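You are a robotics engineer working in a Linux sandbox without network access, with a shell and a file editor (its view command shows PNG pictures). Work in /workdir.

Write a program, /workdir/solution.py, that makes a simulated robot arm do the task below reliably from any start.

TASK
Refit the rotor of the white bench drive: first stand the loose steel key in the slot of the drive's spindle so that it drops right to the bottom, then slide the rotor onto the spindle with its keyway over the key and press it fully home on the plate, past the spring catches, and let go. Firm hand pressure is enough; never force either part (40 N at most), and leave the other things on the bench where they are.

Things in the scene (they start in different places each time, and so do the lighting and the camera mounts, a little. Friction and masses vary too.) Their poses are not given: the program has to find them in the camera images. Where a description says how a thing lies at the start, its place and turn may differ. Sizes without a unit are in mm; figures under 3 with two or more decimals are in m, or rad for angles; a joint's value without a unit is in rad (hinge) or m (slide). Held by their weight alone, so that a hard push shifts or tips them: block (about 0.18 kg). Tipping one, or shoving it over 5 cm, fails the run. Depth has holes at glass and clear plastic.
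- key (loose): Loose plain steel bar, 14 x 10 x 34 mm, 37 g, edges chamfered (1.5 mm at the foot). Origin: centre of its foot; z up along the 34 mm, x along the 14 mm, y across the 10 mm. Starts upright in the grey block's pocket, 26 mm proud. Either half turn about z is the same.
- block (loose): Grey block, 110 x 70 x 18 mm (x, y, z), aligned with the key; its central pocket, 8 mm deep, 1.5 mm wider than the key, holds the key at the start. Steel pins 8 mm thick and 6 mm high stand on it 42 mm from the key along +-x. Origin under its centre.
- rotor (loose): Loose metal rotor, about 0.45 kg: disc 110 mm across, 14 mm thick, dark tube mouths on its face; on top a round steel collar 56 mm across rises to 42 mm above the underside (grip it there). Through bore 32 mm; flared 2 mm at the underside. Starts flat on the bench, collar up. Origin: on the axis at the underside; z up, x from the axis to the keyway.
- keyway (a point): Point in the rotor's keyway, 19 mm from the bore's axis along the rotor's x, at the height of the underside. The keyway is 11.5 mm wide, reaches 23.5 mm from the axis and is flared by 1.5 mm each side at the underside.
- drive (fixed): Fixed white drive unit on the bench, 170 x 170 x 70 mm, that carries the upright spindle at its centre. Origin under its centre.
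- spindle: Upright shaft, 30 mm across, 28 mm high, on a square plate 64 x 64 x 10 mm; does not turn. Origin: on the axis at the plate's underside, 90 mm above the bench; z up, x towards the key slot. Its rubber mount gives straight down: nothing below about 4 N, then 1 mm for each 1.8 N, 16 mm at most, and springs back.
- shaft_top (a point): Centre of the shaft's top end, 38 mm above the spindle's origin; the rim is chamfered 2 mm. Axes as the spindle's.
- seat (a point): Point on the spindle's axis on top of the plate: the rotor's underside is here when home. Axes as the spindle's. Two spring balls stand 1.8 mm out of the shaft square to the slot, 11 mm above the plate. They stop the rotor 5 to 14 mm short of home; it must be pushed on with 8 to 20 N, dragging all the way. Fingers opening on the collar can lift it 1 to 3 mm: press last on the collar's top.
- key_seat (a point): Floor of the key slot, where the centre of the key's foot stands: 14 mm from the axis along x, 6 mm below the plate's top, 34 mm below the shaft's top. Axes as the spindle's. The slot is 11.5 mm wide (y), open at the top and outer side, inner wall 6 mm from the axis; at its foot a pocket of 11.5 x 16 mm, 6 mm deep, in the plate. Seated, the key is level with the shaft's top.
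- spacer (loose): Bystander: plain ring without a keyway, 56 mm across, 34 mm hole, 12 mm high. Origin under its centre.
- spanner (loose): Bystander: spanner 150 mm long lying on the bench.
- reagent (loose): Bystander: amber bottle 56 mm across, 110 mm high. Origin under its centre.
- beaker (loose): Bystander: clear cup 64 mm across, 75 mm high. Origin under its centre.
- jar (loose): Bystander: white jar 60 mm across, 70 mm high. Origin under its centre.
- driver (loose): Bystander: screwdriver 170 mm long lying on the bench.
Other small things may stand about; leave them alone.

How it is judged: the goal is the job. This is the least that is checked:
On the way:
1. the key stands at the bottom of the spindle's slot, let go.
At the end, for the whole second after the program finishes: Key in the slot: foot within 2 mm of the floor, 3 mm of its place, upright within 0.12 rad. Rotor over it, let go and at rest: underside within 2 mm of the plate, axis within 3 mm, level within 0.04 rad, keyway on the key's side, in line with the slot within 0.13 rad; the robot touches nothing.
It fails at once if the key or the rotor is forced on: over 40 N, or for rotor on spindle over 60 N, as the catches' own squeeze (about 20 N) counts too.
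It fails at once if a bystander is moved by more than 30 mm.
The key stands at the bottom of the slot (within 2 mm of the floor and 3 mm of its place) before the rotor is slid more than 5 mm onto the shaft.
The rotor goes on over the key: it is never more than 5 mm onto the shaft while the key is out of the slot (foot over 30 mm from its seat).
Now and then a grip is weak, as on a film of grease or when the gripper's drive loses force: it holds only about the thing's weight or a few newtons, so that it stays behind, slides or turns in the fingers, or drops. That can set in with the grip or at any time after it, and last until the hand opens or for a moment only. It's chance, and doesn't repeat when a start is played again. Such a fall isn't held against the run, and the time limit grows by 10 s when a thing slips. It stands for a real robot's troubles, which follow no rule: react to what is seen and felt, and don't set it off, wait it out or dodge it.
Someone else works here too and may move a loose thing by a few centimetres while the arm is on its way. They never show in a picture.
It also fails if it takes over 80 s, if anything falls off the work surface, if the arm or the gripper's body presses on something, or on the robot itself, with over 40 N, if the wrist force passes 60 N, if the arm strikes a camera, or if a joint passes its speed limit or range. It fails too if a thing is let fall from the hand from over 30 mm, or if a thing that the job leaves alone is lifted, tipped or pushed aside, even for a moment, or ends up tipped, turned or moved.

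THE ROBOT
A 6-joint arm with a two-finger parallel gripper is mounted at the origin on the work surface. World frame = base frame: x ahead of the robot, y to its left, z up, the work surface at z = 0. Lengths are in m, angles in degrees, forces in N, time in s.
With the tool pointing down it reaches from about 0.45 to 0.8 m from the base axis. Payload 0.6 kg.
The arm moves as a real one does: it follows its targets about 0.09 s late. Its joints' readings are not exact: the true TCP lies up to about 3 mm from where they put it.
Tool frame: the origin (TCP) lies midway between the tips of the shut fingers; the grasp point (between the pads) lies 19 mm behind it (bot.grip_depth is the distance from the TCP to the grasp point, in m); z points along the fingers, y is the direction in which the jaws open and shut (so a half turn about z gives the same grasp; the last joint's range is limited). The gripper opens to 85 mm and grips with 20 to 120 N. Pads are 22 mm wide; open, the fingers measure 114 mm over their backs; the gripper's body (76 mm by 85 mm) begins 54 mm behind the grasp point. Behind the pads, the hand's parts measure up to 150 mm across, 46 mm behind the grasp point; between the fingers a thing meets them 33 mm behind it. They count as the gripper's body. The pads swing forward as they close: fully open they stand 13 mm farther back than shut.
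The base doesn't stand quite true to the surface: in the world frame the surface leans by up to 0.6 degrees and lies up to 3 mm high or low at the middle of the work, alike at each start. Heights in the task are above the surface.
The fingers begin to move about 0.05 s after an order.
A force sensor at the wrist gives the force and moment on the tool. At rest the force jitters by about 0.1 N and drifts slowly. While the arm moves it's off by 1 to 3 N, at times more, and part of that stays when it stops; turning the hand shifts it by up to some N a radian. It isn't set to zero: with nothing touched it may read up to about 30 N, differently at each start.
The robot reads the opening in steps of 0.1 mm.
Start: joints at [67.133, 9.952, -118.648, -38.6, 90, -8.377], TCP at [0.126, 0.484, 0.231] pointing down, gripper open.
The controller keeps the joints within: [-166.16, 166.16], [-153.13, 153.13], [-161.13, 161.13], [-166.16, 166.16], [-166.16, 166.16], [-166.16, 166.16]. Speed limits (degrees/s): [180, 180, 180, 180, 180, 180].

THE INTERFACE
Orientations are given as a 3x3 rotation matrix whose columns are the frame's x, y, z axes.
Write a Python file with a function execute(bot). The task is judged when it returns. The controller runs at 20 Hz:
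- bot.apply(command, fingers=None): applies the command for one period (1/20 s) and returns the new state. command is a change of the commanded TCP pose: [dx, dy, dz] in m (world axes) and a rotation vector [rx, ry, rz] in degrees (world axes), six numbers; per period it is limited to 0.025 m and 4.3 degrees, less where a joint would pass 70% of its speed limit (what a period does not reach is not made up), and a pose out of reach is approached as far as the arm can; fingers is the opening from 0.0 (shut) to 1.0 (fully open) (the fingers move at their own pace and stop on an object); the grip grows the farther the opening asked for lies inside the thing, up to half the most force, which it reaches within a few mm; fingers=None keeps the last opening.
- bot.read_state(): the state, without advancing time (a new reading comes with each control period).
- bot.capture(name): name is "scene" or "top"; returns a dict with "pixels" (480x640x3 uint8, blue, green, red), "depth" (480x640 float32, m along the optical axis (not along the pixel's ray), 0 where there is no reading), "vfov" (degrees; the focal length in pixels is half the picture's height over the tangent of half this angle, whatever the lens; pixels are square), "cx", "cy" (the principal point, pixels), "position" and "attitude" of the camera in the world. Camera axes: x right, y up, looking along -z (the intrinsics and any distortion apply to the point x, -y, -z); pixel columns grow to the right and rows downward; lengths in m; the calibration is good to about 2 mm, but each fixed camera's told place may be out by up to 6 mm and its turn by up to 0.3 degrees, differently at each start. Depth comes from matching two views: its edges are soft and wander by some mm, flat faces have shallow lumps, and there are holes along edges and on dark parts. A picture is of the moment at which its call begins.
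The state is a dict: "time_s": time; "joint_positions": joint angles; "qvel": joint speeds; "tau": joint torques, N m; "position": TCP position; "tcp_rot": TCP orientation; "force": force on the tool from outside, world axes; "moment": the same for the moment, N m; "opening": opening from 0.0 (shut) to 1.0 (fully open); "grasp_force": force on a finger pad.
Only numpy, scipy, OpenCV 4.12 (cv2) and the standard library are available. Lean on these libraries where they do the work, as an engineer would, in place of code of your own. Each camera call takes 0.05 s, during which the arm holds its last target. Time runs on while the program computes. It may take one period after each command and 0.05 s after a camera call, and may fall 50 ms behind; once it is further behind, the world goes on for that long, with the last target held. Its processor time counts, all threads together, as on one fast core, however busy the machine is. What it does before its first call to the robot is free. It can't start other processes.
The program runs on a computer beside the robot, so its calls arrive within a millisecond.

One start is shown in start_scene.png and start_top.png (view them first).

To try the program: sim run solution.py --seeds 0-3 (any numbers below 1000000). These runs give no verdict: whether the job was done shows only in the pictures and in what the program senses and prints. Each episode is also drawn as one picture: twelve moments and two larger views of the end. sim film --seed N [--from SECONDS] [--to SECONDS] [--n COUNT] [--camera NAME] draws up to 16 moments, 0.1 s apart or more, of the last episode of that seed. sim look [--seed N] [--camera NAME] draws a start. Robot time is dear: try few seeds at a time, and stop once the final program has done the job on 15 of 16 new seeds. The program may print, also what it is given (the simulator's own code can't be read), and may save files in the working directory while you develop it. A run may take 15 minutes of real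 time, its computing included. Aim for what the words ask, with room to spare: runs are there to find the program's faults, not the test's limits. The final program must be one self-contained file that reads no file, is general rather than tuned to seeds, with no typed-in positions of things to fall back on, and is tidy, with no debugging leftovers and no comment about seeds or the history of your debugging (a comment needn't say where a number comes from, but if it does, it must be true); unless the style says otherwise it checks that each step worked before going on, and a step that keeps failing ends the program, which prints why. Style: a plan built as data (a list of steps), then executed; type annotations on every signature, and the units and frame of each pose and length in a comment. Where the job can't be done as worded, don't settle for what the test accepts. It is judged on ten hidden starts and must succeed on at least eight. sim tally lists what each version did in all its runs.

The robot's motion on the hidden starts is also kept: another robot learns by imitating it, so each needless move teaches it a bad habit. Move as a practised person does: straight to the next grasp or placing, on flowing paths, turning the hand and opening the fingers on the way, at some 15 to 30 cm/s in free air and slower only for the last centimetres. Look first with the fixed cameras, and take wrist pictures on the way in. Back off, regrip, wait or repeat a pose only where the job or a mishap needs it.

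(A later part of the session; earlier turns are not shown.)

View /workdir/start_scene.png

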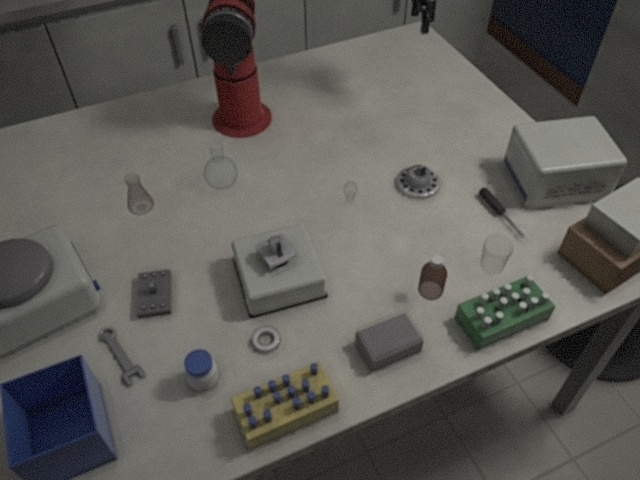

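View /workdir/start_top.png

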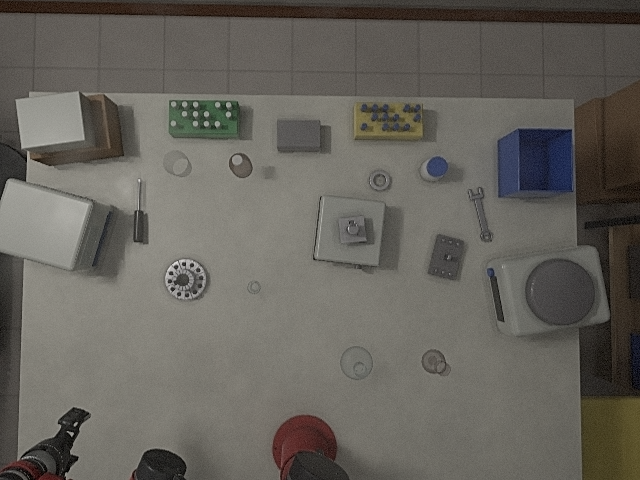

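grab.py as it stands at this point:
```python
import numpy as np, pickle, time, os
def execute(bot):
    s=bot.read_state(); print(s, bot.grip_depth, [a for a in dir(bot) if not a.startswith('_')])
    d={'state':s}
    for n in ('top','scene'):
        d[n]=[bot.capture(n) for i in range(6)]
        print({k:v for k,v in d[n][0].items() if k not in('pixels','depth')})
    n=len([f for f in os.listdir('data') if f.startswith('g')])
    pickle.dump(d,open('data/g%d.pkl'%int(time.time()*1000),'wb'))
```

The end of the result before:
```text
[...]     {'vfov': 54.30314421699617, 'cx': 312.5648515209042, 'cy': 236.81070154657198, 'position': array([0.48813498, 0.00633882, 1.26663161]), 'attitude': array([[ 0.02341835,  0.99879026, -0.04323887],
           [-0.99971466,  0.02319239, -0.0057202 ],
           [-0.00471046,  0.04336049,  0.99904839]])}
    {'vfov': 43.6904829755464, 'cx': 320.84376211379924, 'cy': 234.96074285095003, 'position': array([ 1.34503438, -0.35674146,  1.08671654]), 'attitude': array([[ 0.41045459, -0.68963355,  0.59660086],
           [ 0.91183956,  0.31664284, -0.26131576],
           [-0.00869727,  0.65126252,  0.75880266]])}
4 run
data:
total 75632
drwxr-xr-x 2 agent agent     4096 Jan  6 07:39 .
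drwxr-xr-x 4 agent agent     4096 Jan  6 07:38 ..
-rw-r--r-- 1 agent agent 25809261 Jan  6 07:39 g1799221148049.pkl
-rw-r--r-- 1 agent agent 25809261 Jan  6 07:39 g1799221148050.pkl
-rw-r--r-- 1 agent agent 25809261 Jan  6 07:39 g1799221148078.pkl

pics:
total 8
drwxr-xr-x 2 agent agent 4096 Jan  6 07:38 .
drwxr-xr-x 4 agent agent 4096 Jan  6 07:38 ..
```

```bash
cd /workdir; cat > v.py <<'E'
import numpy as np, pickle, glob, cv2
def cloud(c,D):
    f=240/np.tan(np.radians(c['vfov'])/2)
    u,v=np.meshgrid(np.arange(640),np.arange(480))
    P=np.stack([(u-c['cx'])/f*D,-(v-c['cy'])/f*D,-D],-1)
    return P@c['attitude'].T+c['position']
if __name__=='__main__':
  for i,fn in enumerate(sorted(glob.glob('data/g*'))):
    d=pickle.load(open(fn,'rb'))
    rows=[]
    for n in('top','scene'):
        cs=d[n]; print(cs[0]['position'])
        im=np.mean([c['pixels'] for c in cs],0)
        Ds=np.array([c['depth'] for c in cs]); ok=Ds>0
        D=Ds.sum(0)/np.maximum(ok.sum(0),1)
        print('pix noise',np.median(np.std([c['pixels'] for c in cs],0)),'depth',np.median(Ds.std(0)[ok.all(0)]))
        z=cloud(cs[0],D)[...,2]
        zc=cv2.applyColorMap(np.clip((z+.01)/.15*255,0,255).astype('u1'),cv2.COLORMAP_TURBO); zc[D==0]=0
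        rows.append(np.hstack([np.clip(im*1.4,0,255).astype('u1'),zc]))
    cv2.imwrite('v%d.png'%i,cv2.resize(np.vstack(rows),None,fx=1.5,fy=1.5))
E
python3 v.py
```

View /workdir/v0.png

```text
[0.48813498 0.00633882 1.26663161]
pix noise 2.6246692913372702 depth 0.0077978726
[ 1.34521241 -0.3399235   1.08444673]
pix noise 5.398044913567215 depth 0.0056087133
[0.46278823 0.00583866 1.26106074]
pix noise 2.6246692913372702 depth 0.0028613803
[ 1.32970939 -0.37123243  1.06291633]
pix noise 2.808716591058786 depth 0.0036435712
[ 0.48118793 -0.00451035  1.23939827]
pix noise 2.5440562537456244 depth 0.0026913953
[ 1.32649936 -0.34740091  1.09962744]
pix noise 2.753785273643051 depth 0.0036438894
```

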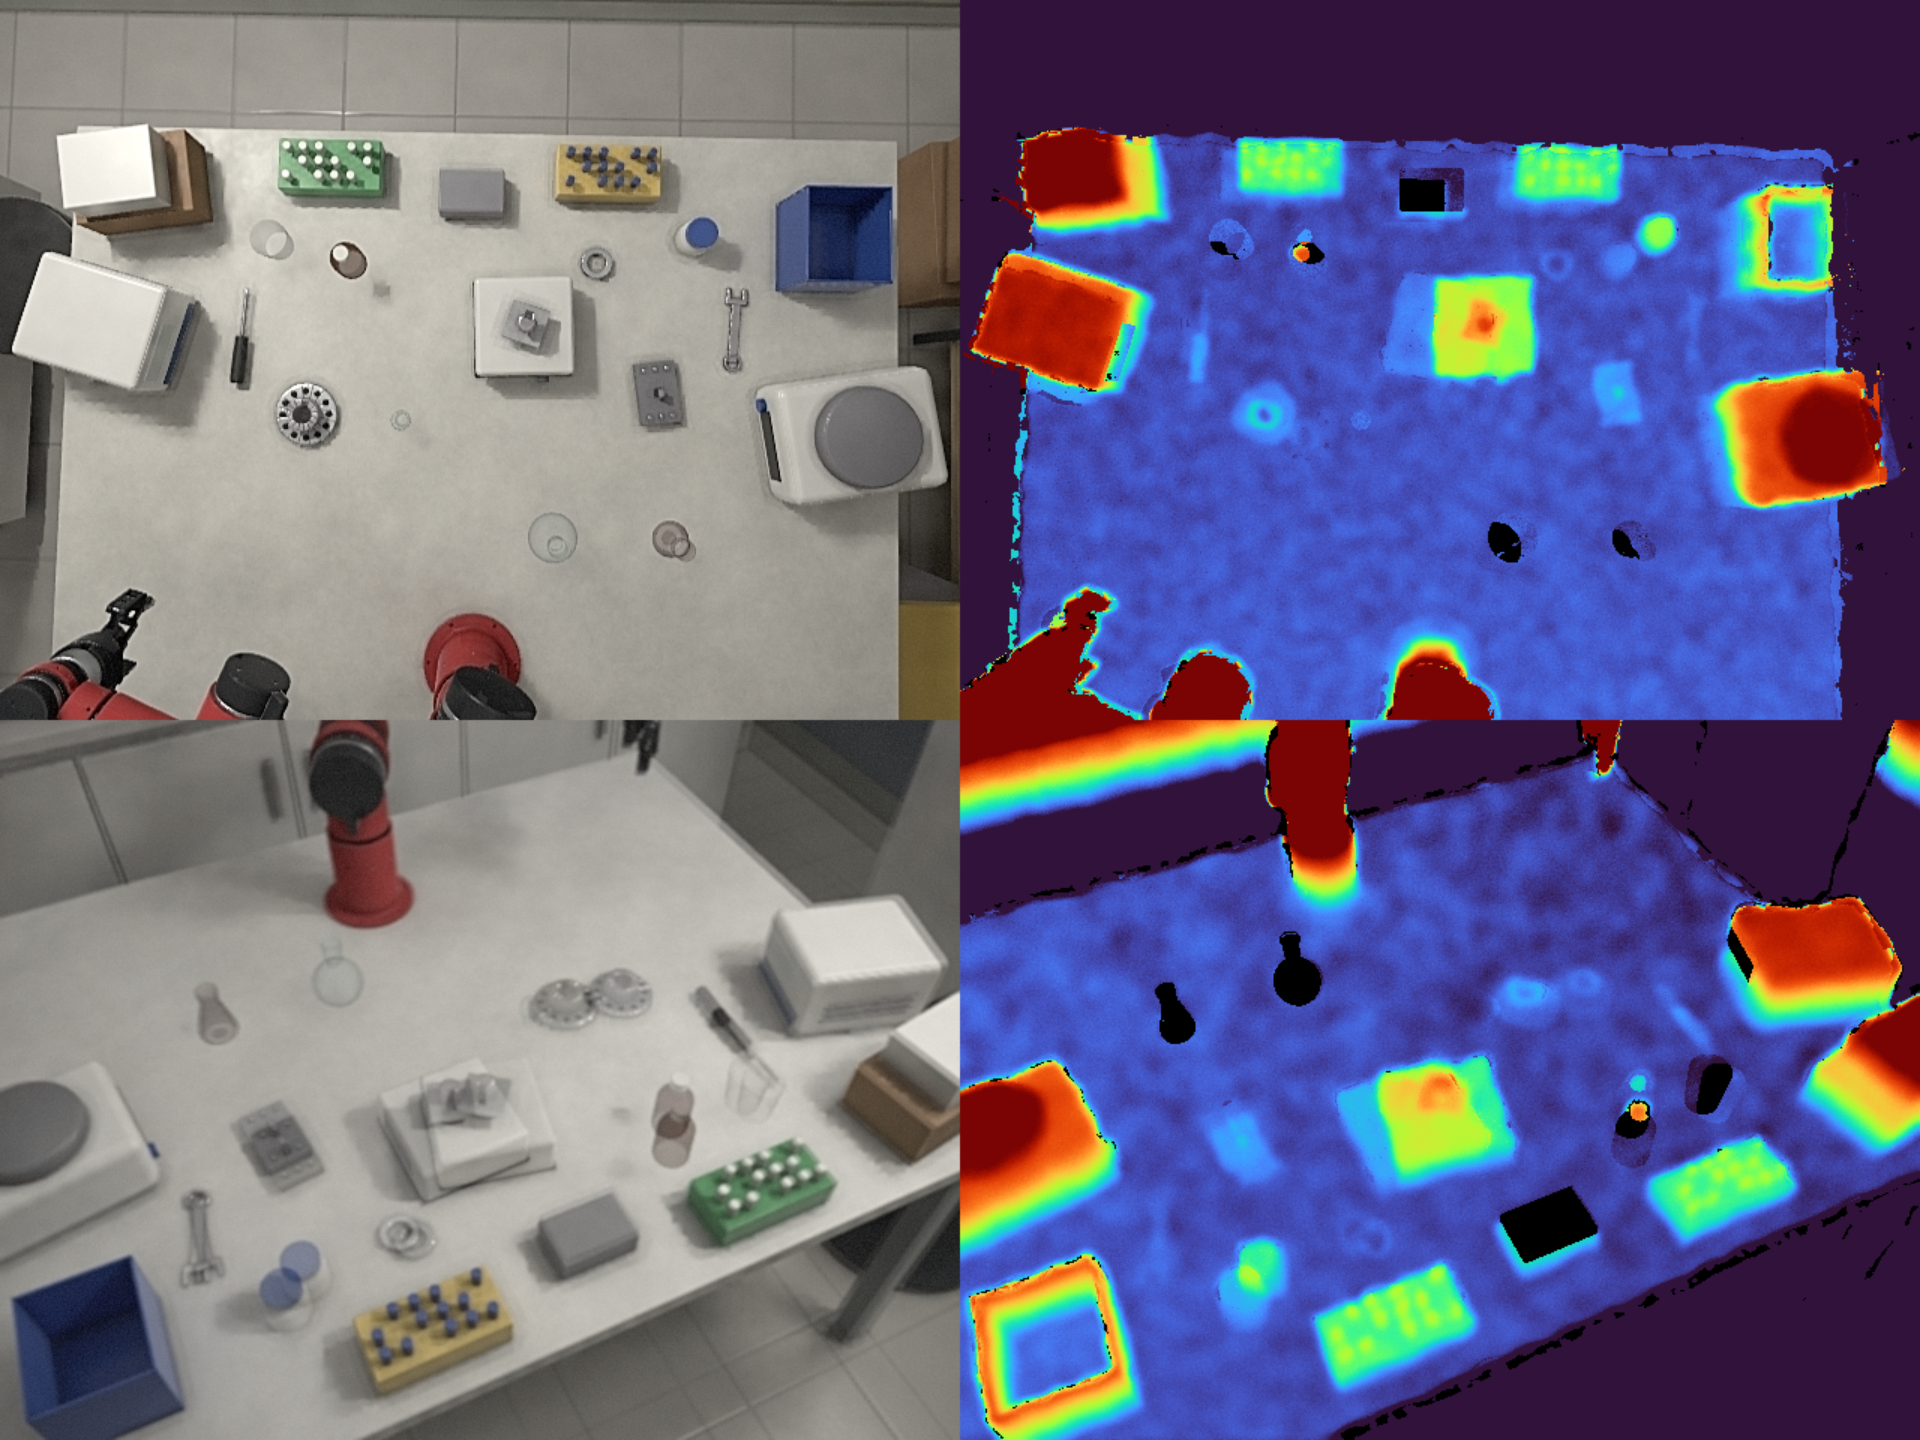

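```bash
cd /workdir; rm data/*; cat > grab.py <<'E'
import numpy as np, pickle
def execute(bot):
    d={'state':bot.read_state()}
    for n in ('top','scene'):
        d[n]=[bot.capture(n) for i in range(4)]
    tag='%05d'%(int(abs(d['top'][0]['position'][0])*1e7)%100000); print(tag)
    pickle.dump(d,open('data/g%s.pkl'%tag,'wb'))
E
sim run grab.py --seeds 0-11 | grep -v -e peaks -e printed | paste - - ; cat > z.py <<'E'
from v import *
from scipy import ndimage as ndi
def proj(c,P):
    f=240/np.tan(np.radians(c['vfov'])/2)
    q=(np.asarray(P)-c['position'])@c['attitude']
    return np.stack([c['cx']+f*q[...,0]/-q[...,2],c['cy']-f*q[...,1]/-q[...,2]],-1)
def load(fn):
    d=pickle.load(open(fn,'rb'));o={}
    for n in('top','scene'):
        cs=d[n];c=dict(cs[0]);c['pixels']=np.mean([k['pixels'] for k in cs],0).astype('f4')
        Ds=np.array([k['depth'] for k in cs]); c['depth']=Ds.sum(0)/np.maximum((Ds>0).sum(0),1);o[n]=c
    return o
if __name__=='__main__':
    ims=[]
    for fn in sorted(glob.glob('data/g*')):
        o=load(fn); ims.append(np.clip(o['top']['pixels']*1.3,0,255).astype('u1')[60:420])
    cv2.imwrite('v0.png',np.vstack([np.hstack(ims[i:i+3]) for i in range(0,12,3)]))
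E
python3 z.py
```

View /workdir/v0.png

```text
seed 0: ran (1.7 s)	    11879
seed 1: ran (1.7 s)	    27882
seed 2: ran (1.7 s)	    40534
seed 3: ran (1.7 s)	    81349
seed 4: ran (1.7 s)	    53361
seed 5: ran (1.7 s)	    45601
seed 6: ran (1.7 s)	    14338
seed 7: ran (1.7 s)	    18873
seed 8: ran (1.7 s)	    41052
seed 9: ran (1.7 s)	    40421
seed 10: ran (1.7 s)	    05539
seed 11: ran (1.7 s)	    06365
12 run
```

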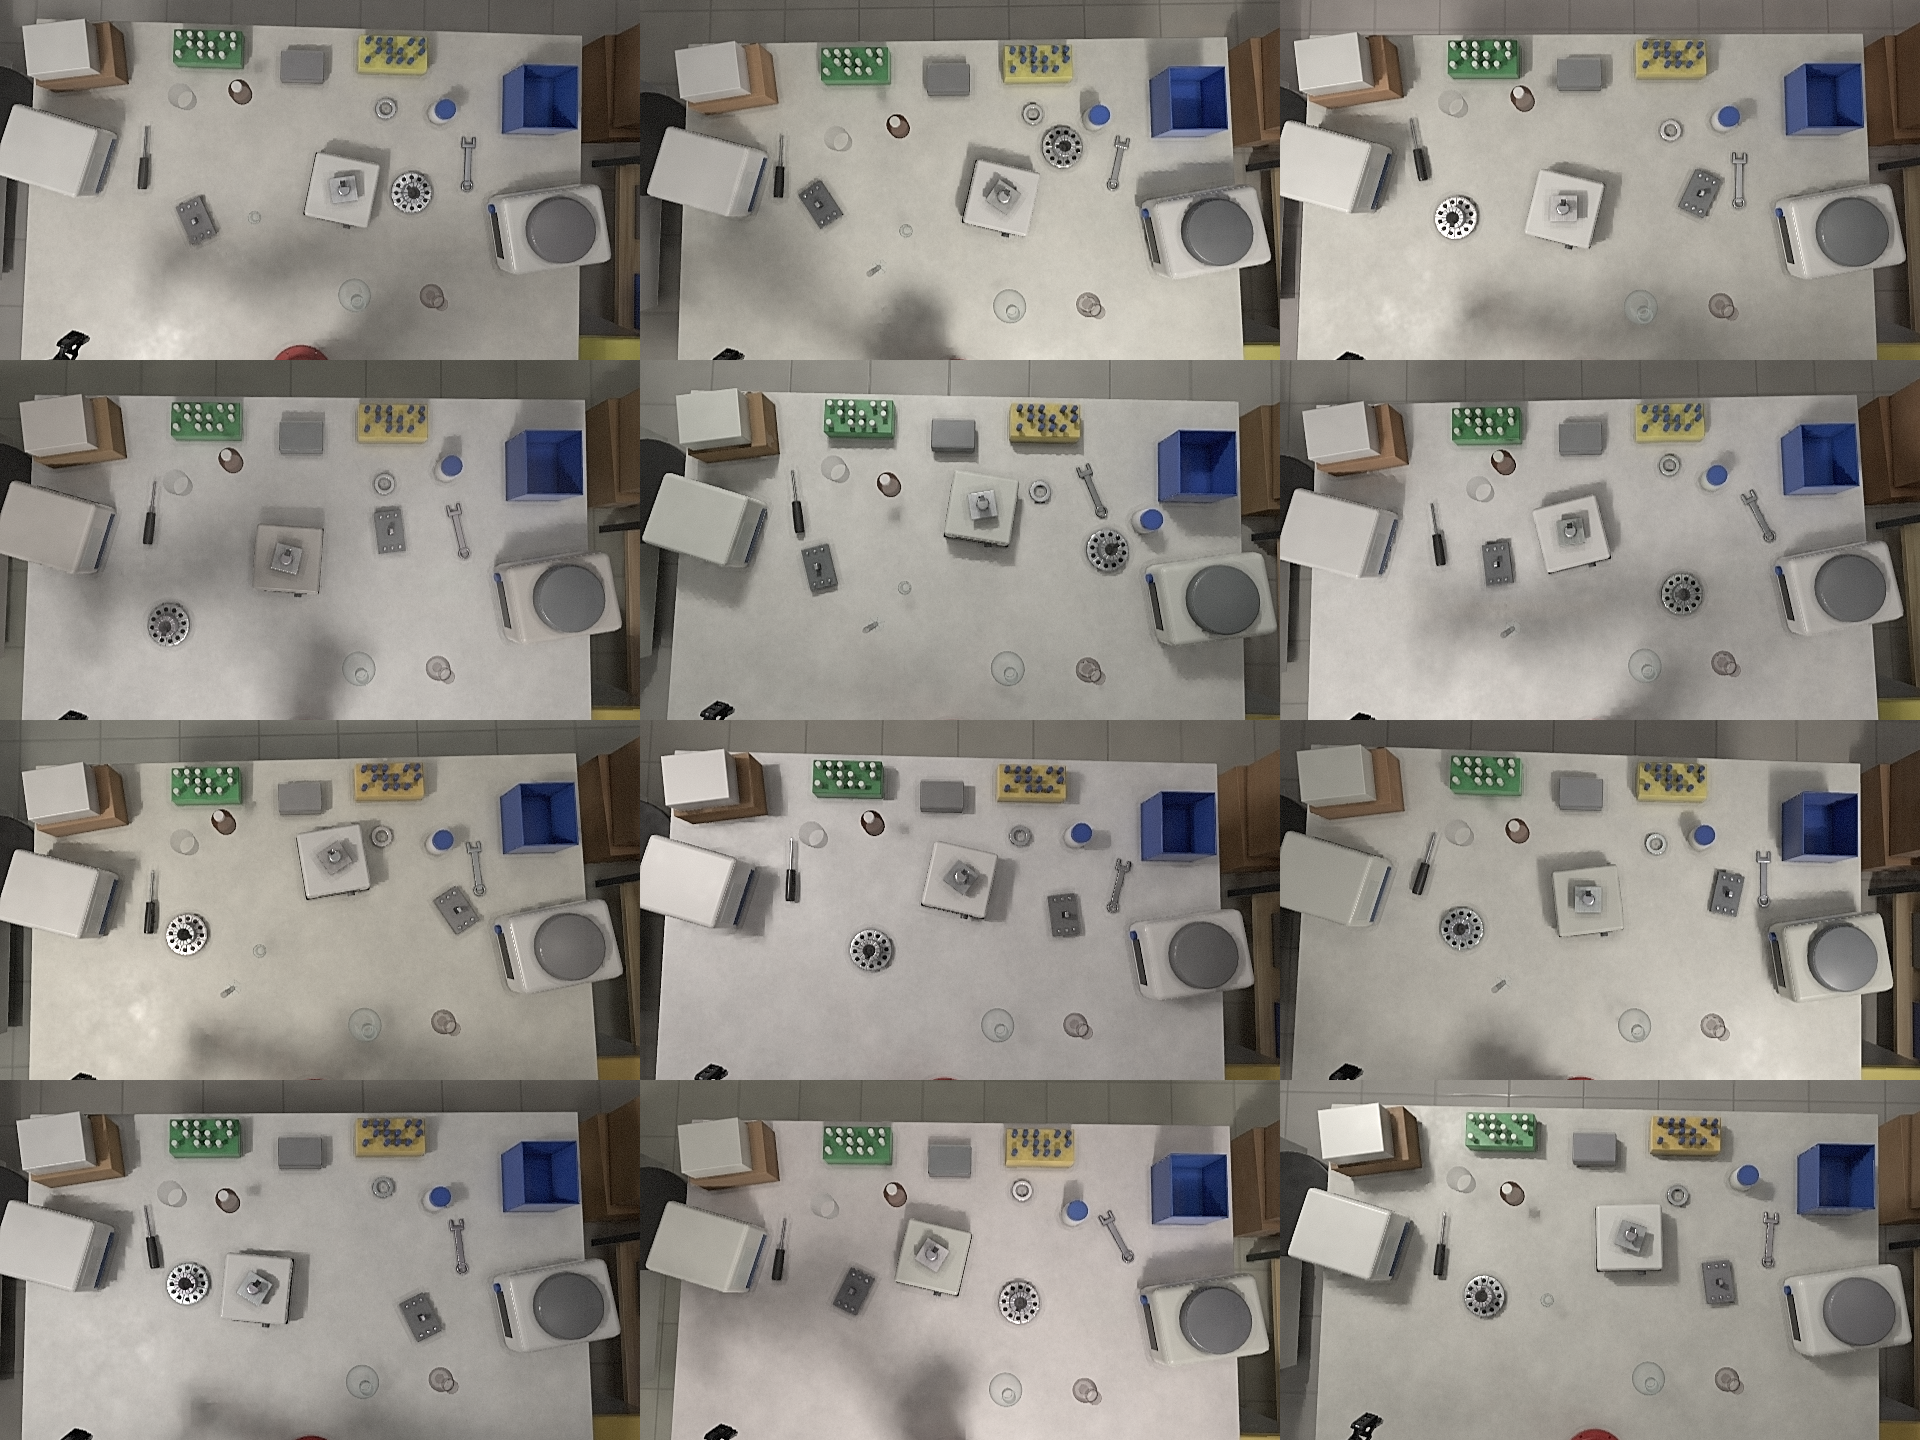

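```bash
cd /workdir; i=0; for t in 11879 27882 40534 81349 53361 45601 14338 18873 41052 40421 05539 06365; do mv data/g$t.pkl data/g$(printf %02d $i).pkl; i=$((i+1)); done
cat > z2.py <<'E'
from z import *
G=.004
def hmap(c):
    P=cloud(c,c['depth'])[c['depth']>0]
    m=(P[:,0]>.25)&(P[:,0]<.9)&(abs(P[:,1])<.6); P=P[m]
    t=P[abs(P[:,2])<.02]
    for tol in(.008,.004,.004):
        A=np.c_[t[:,:2],np.ones(len(t))];k=np.linalg.lstsq(A,t[:,2],rcond=None)[0];t=P[abs(P[:,2]-P[:,:2]@k[:2]-k[2])<tol]
    h=P[:,2]-P[:,:2]@k[:2]-k[2]
    i=((P[:,0]-.25)/G).astype(int);j=((P[:,1]+.6)/G).astype(int)
    S=np.zeros((163,300));N=S.copy();np.add.at(S,(i,j),h);np.add.at(N,(i,j),1)
    return (S/np.maximum(N,1)).astype('f4'),k
def find(H,T):
    r=cv2.matchTemplate(H,T.astype('f4'),cv2.TM_SQDIFF)/T.size
    i,j=np.unravel_index(r.argmin(),r.shape);n=T.shape[0]//2
    return np.sqrt(r.min()),np.array([.25+(i+n+.5)*G,-.6+(j+n+.5)*G])
def grid(n): return np.meshgrid(np.arange(-n,n+1)*G,np.arange(-n,n+1)*G,indexing='ij')
def coarse(c):
    H,k=hmap(c)
    X,Y=grid(20);R=np.hypot(X,Y)
    dr=find(H,ndi.gaussian_filter(np.where(R<.015,.128,np.where(R<.036,.1,.07)),1.5))
    X,Y=grid(15);R=np.hypot(X,Y)
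    ro=find(H,ndi.gaussian_filter(np.where(R<.016,.0,np.where(R<.028,.042,np.where(R<.055,.014,0))),1.5))
    bl=[]
    for a in np.radians(np.arange(0,180,10)):
        u=X*np.cos(a)+Y*np.sin(a);v=-X*np.sin(a)+Y*np.cos(a)
        bl.append(find(H,ndi.gaussian_filter(.018*((abs(u)<.055)&(abs(v)<.035))+.026*((abs(u)<.007)&(abs(v)<.005)),1.5))+(a,))
    return k,dr,ro,min(bl,key=lambda b:b[0])
def ortho(c,p,z,half,n):
    s=np.linspace(half,-half,n);X,Y=np.meshgrid(s,s,indexing='ij')
    uv=proj(c,np.stack([p[0]+X,p[1]+Y,z+0*X],-1)).astype('f4')
    return cv2.remap(c['pixels'],uv[...,0],uv[...,1],cv2.INTER_CUBIC)
if __name__=='__main__':
    A={k:[] for k in 'abcdef'}
    for fn in sorted(glob.glob('data/g*')):
        o=load(fn);k,dr,ro,bl=coarse(o['top']);k2,dr2,ro2,bl2=coarse(o['scene'])
        np.set_printoptions(precision=4,suppress=True)
        print(k,k2,k@[.6,0,1],k2@[.6,0,1],'\n  ',dr,ro,bl)
        z=lambda p:p@k[:2]+k[2]
        for key,cam,p,h,half in(('a','top',dr[1],.128,.06),('b','top',ro[1],.042,.07),('c','top',bl[1],.018,.07),('d','scene',dr[1],.128,.07),('e','scene',ro[1],.042,.07),('f','scene',bl[1],.018,.07)):
            A[key].append(np.clip(ortho(o[cam],p,z(p)+h,half,400)*1.4,0,255).astype('u1'))
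    for key,ims in A.items(): cv2.imwrite('v%s.png'%key,np.vstack([np.hstack(ims[i:i+4]) for i in range(0,12,4)]))
E
python3 z2.py
```

View /workdir/va.png

View /workdir/vb.png

View /workdir/vc.png

View /workdir/vd.png

```text
[-0.0008 -0.0034  0.0129] [-0.0026 -0.0009  0.0176] 0.012411738303955594 0.016038009970555198 
   (np.float32(0.013768757), array([0.484, 0.062])) (np.float32(0.0035730603), array([0.46 , 0.342])) (np.float32(0.002645894), array([ 0.52, -0.29]), np.float64(2.6179938779914944))
[-0.0021 -0.0009 -0.0039] [ 0.0018 -0.0027  0.0038] -0.005130103920502272 0.0048653360170211124 
   (np.float32(0.009995357), array([0.568, 0.058])) (np.float32(0.0036176455), array([ 0.404, -0.234])) (np.float32(0.0027258347), array([0.492, 0.258]), np.float64(0.17453292519943295))
[ 0.0032 -0.004   0.0046] [-0.0007  0.0006  0.0028] 0.006547325061604287 0.0023772495956148054 
   (np.float32(0.011327765), array([ 0.612, -0.03 ])) (np.float32(0.0027892992), array([0.42 , 0.202])) (np.float32(0.002539551), array([ 0.524, -0.314]), np.float64(0.17453292519943295))
[ 0.0001 -0.0079  0.0029] [ 0.0013 -0.0061  0.0005] 0.0028818909362135557 0.0013018960324448312 
   (np.float32(0.006812494), array([ 0.596, -0.078])) (np.float32(0.003719721), array([0.432, 0.302])) (np.float32(0.0029209522), array([ 0.484, -0.322]), np.float64(0.17453292519943295))
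[-0.0005 -0.0025 -0.0067] [-0.0045 -0.0048  0.0095] -0.006993802782151716 0.006759330896757509 
   (np.float32(0.012758567), array([0.568, 0.066])) (np.float32(0.0029852628), array([ 0.452, -0.17 ])) (np.float32(0.0030087829), array([0.472, 0.278]), np.float64(2.6179938779914944))
[-0.0004 -0.0038 -0.0042] [-0.0024 -0.0066  0.0099] -0.0044894609806196036 0.008386764032648375 
   (np.float32(0.0075305197), array([0.472, 0.138])) (np.float32(0.0031910422), array([0.488, 0.322])) (np.float32(0.002540134), array([ 0.392, -0.294]), np.float64(0.3490658503988659))
[ 0.0011 -0.0064  0.0065] [ 0.0026 -0.0014  0.0018] 0.007174606200926856 0.003323945798927586 
   (np.float32(0.0058410955), array([0.508, 0.05 ])) (np.float32(0.004193693), array([0.328, 0.366])) (np.float32(0.0026137717), array([ 0.58 , -0.218]), np.float64(0.17453292519943295))
[ 0.0049 -0.0051 -0.011 ] [-0.0027 -0.0035  0.0079] -0.00802929751020726 0.006324932966941547 
   (np.float32(0.008748821), array([ 0.64 , -0.058])) (np.float32(0.0038525204), array([ 0.54 , -0.402])) (np.float32(0.0022996168), array([0.476, 0.37 ]), np.float64(0.3490658503988659))
[-0.0003 -0.0058 -0.0039] [ 0.0026 -0.0081 -0.0007] -0.004122223454967826 0.000908661746136944 
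   (np.float32(0.010415456), array([ 0.548, -0.01 ])) (np.float32(0.0040818253), array([0.464, 0.322])) (np.float32(0.00266918), array([ 0.576, -0.386]), np.float64(2.9670597283903604))
[ 0.0013 -0.0045 -0.0052] [0.0015 0.0002 0.0059] -0.00441567603445959 0.006851739590231472 
   (np.float32(0.009651441), array([ 0.664, -0.062])) (np.float32(0.0037462986), array([0.48 , 0.334])) (np.float32(0.0027898576), array([ 0.528, -0.39 ]), np.float64(0.5235987755982988))
[ 0.0005 -0.0003 -0.0033] [ 0.0028 -0.0013 -0.007 ] -0.0030472352279892604 -0.005257259405034947 
   (np.float32(0.010432763), array([ 0.504, -0.09 ])) (np.float32(0.0033471936), array([ 0.504, -0.278])) (np.float32(0.0027929046), array([0.416, 0.298]), np.float64(0.5235987755982988))
[-0.0021 -0.0052 -0.001 ] [-0.002  -0.0046  0.0035] -0.0022360352708347816 0.0023028080191148026 
   (np.float32(0.012630663), array([ 0.504, -0.118])) (np.float32(0.0039144447), array([ 0.64, -0.29])) (np.float32(0.0025936097), array([0.488, 0.366]), np.float64(0.5235987755982988))
```

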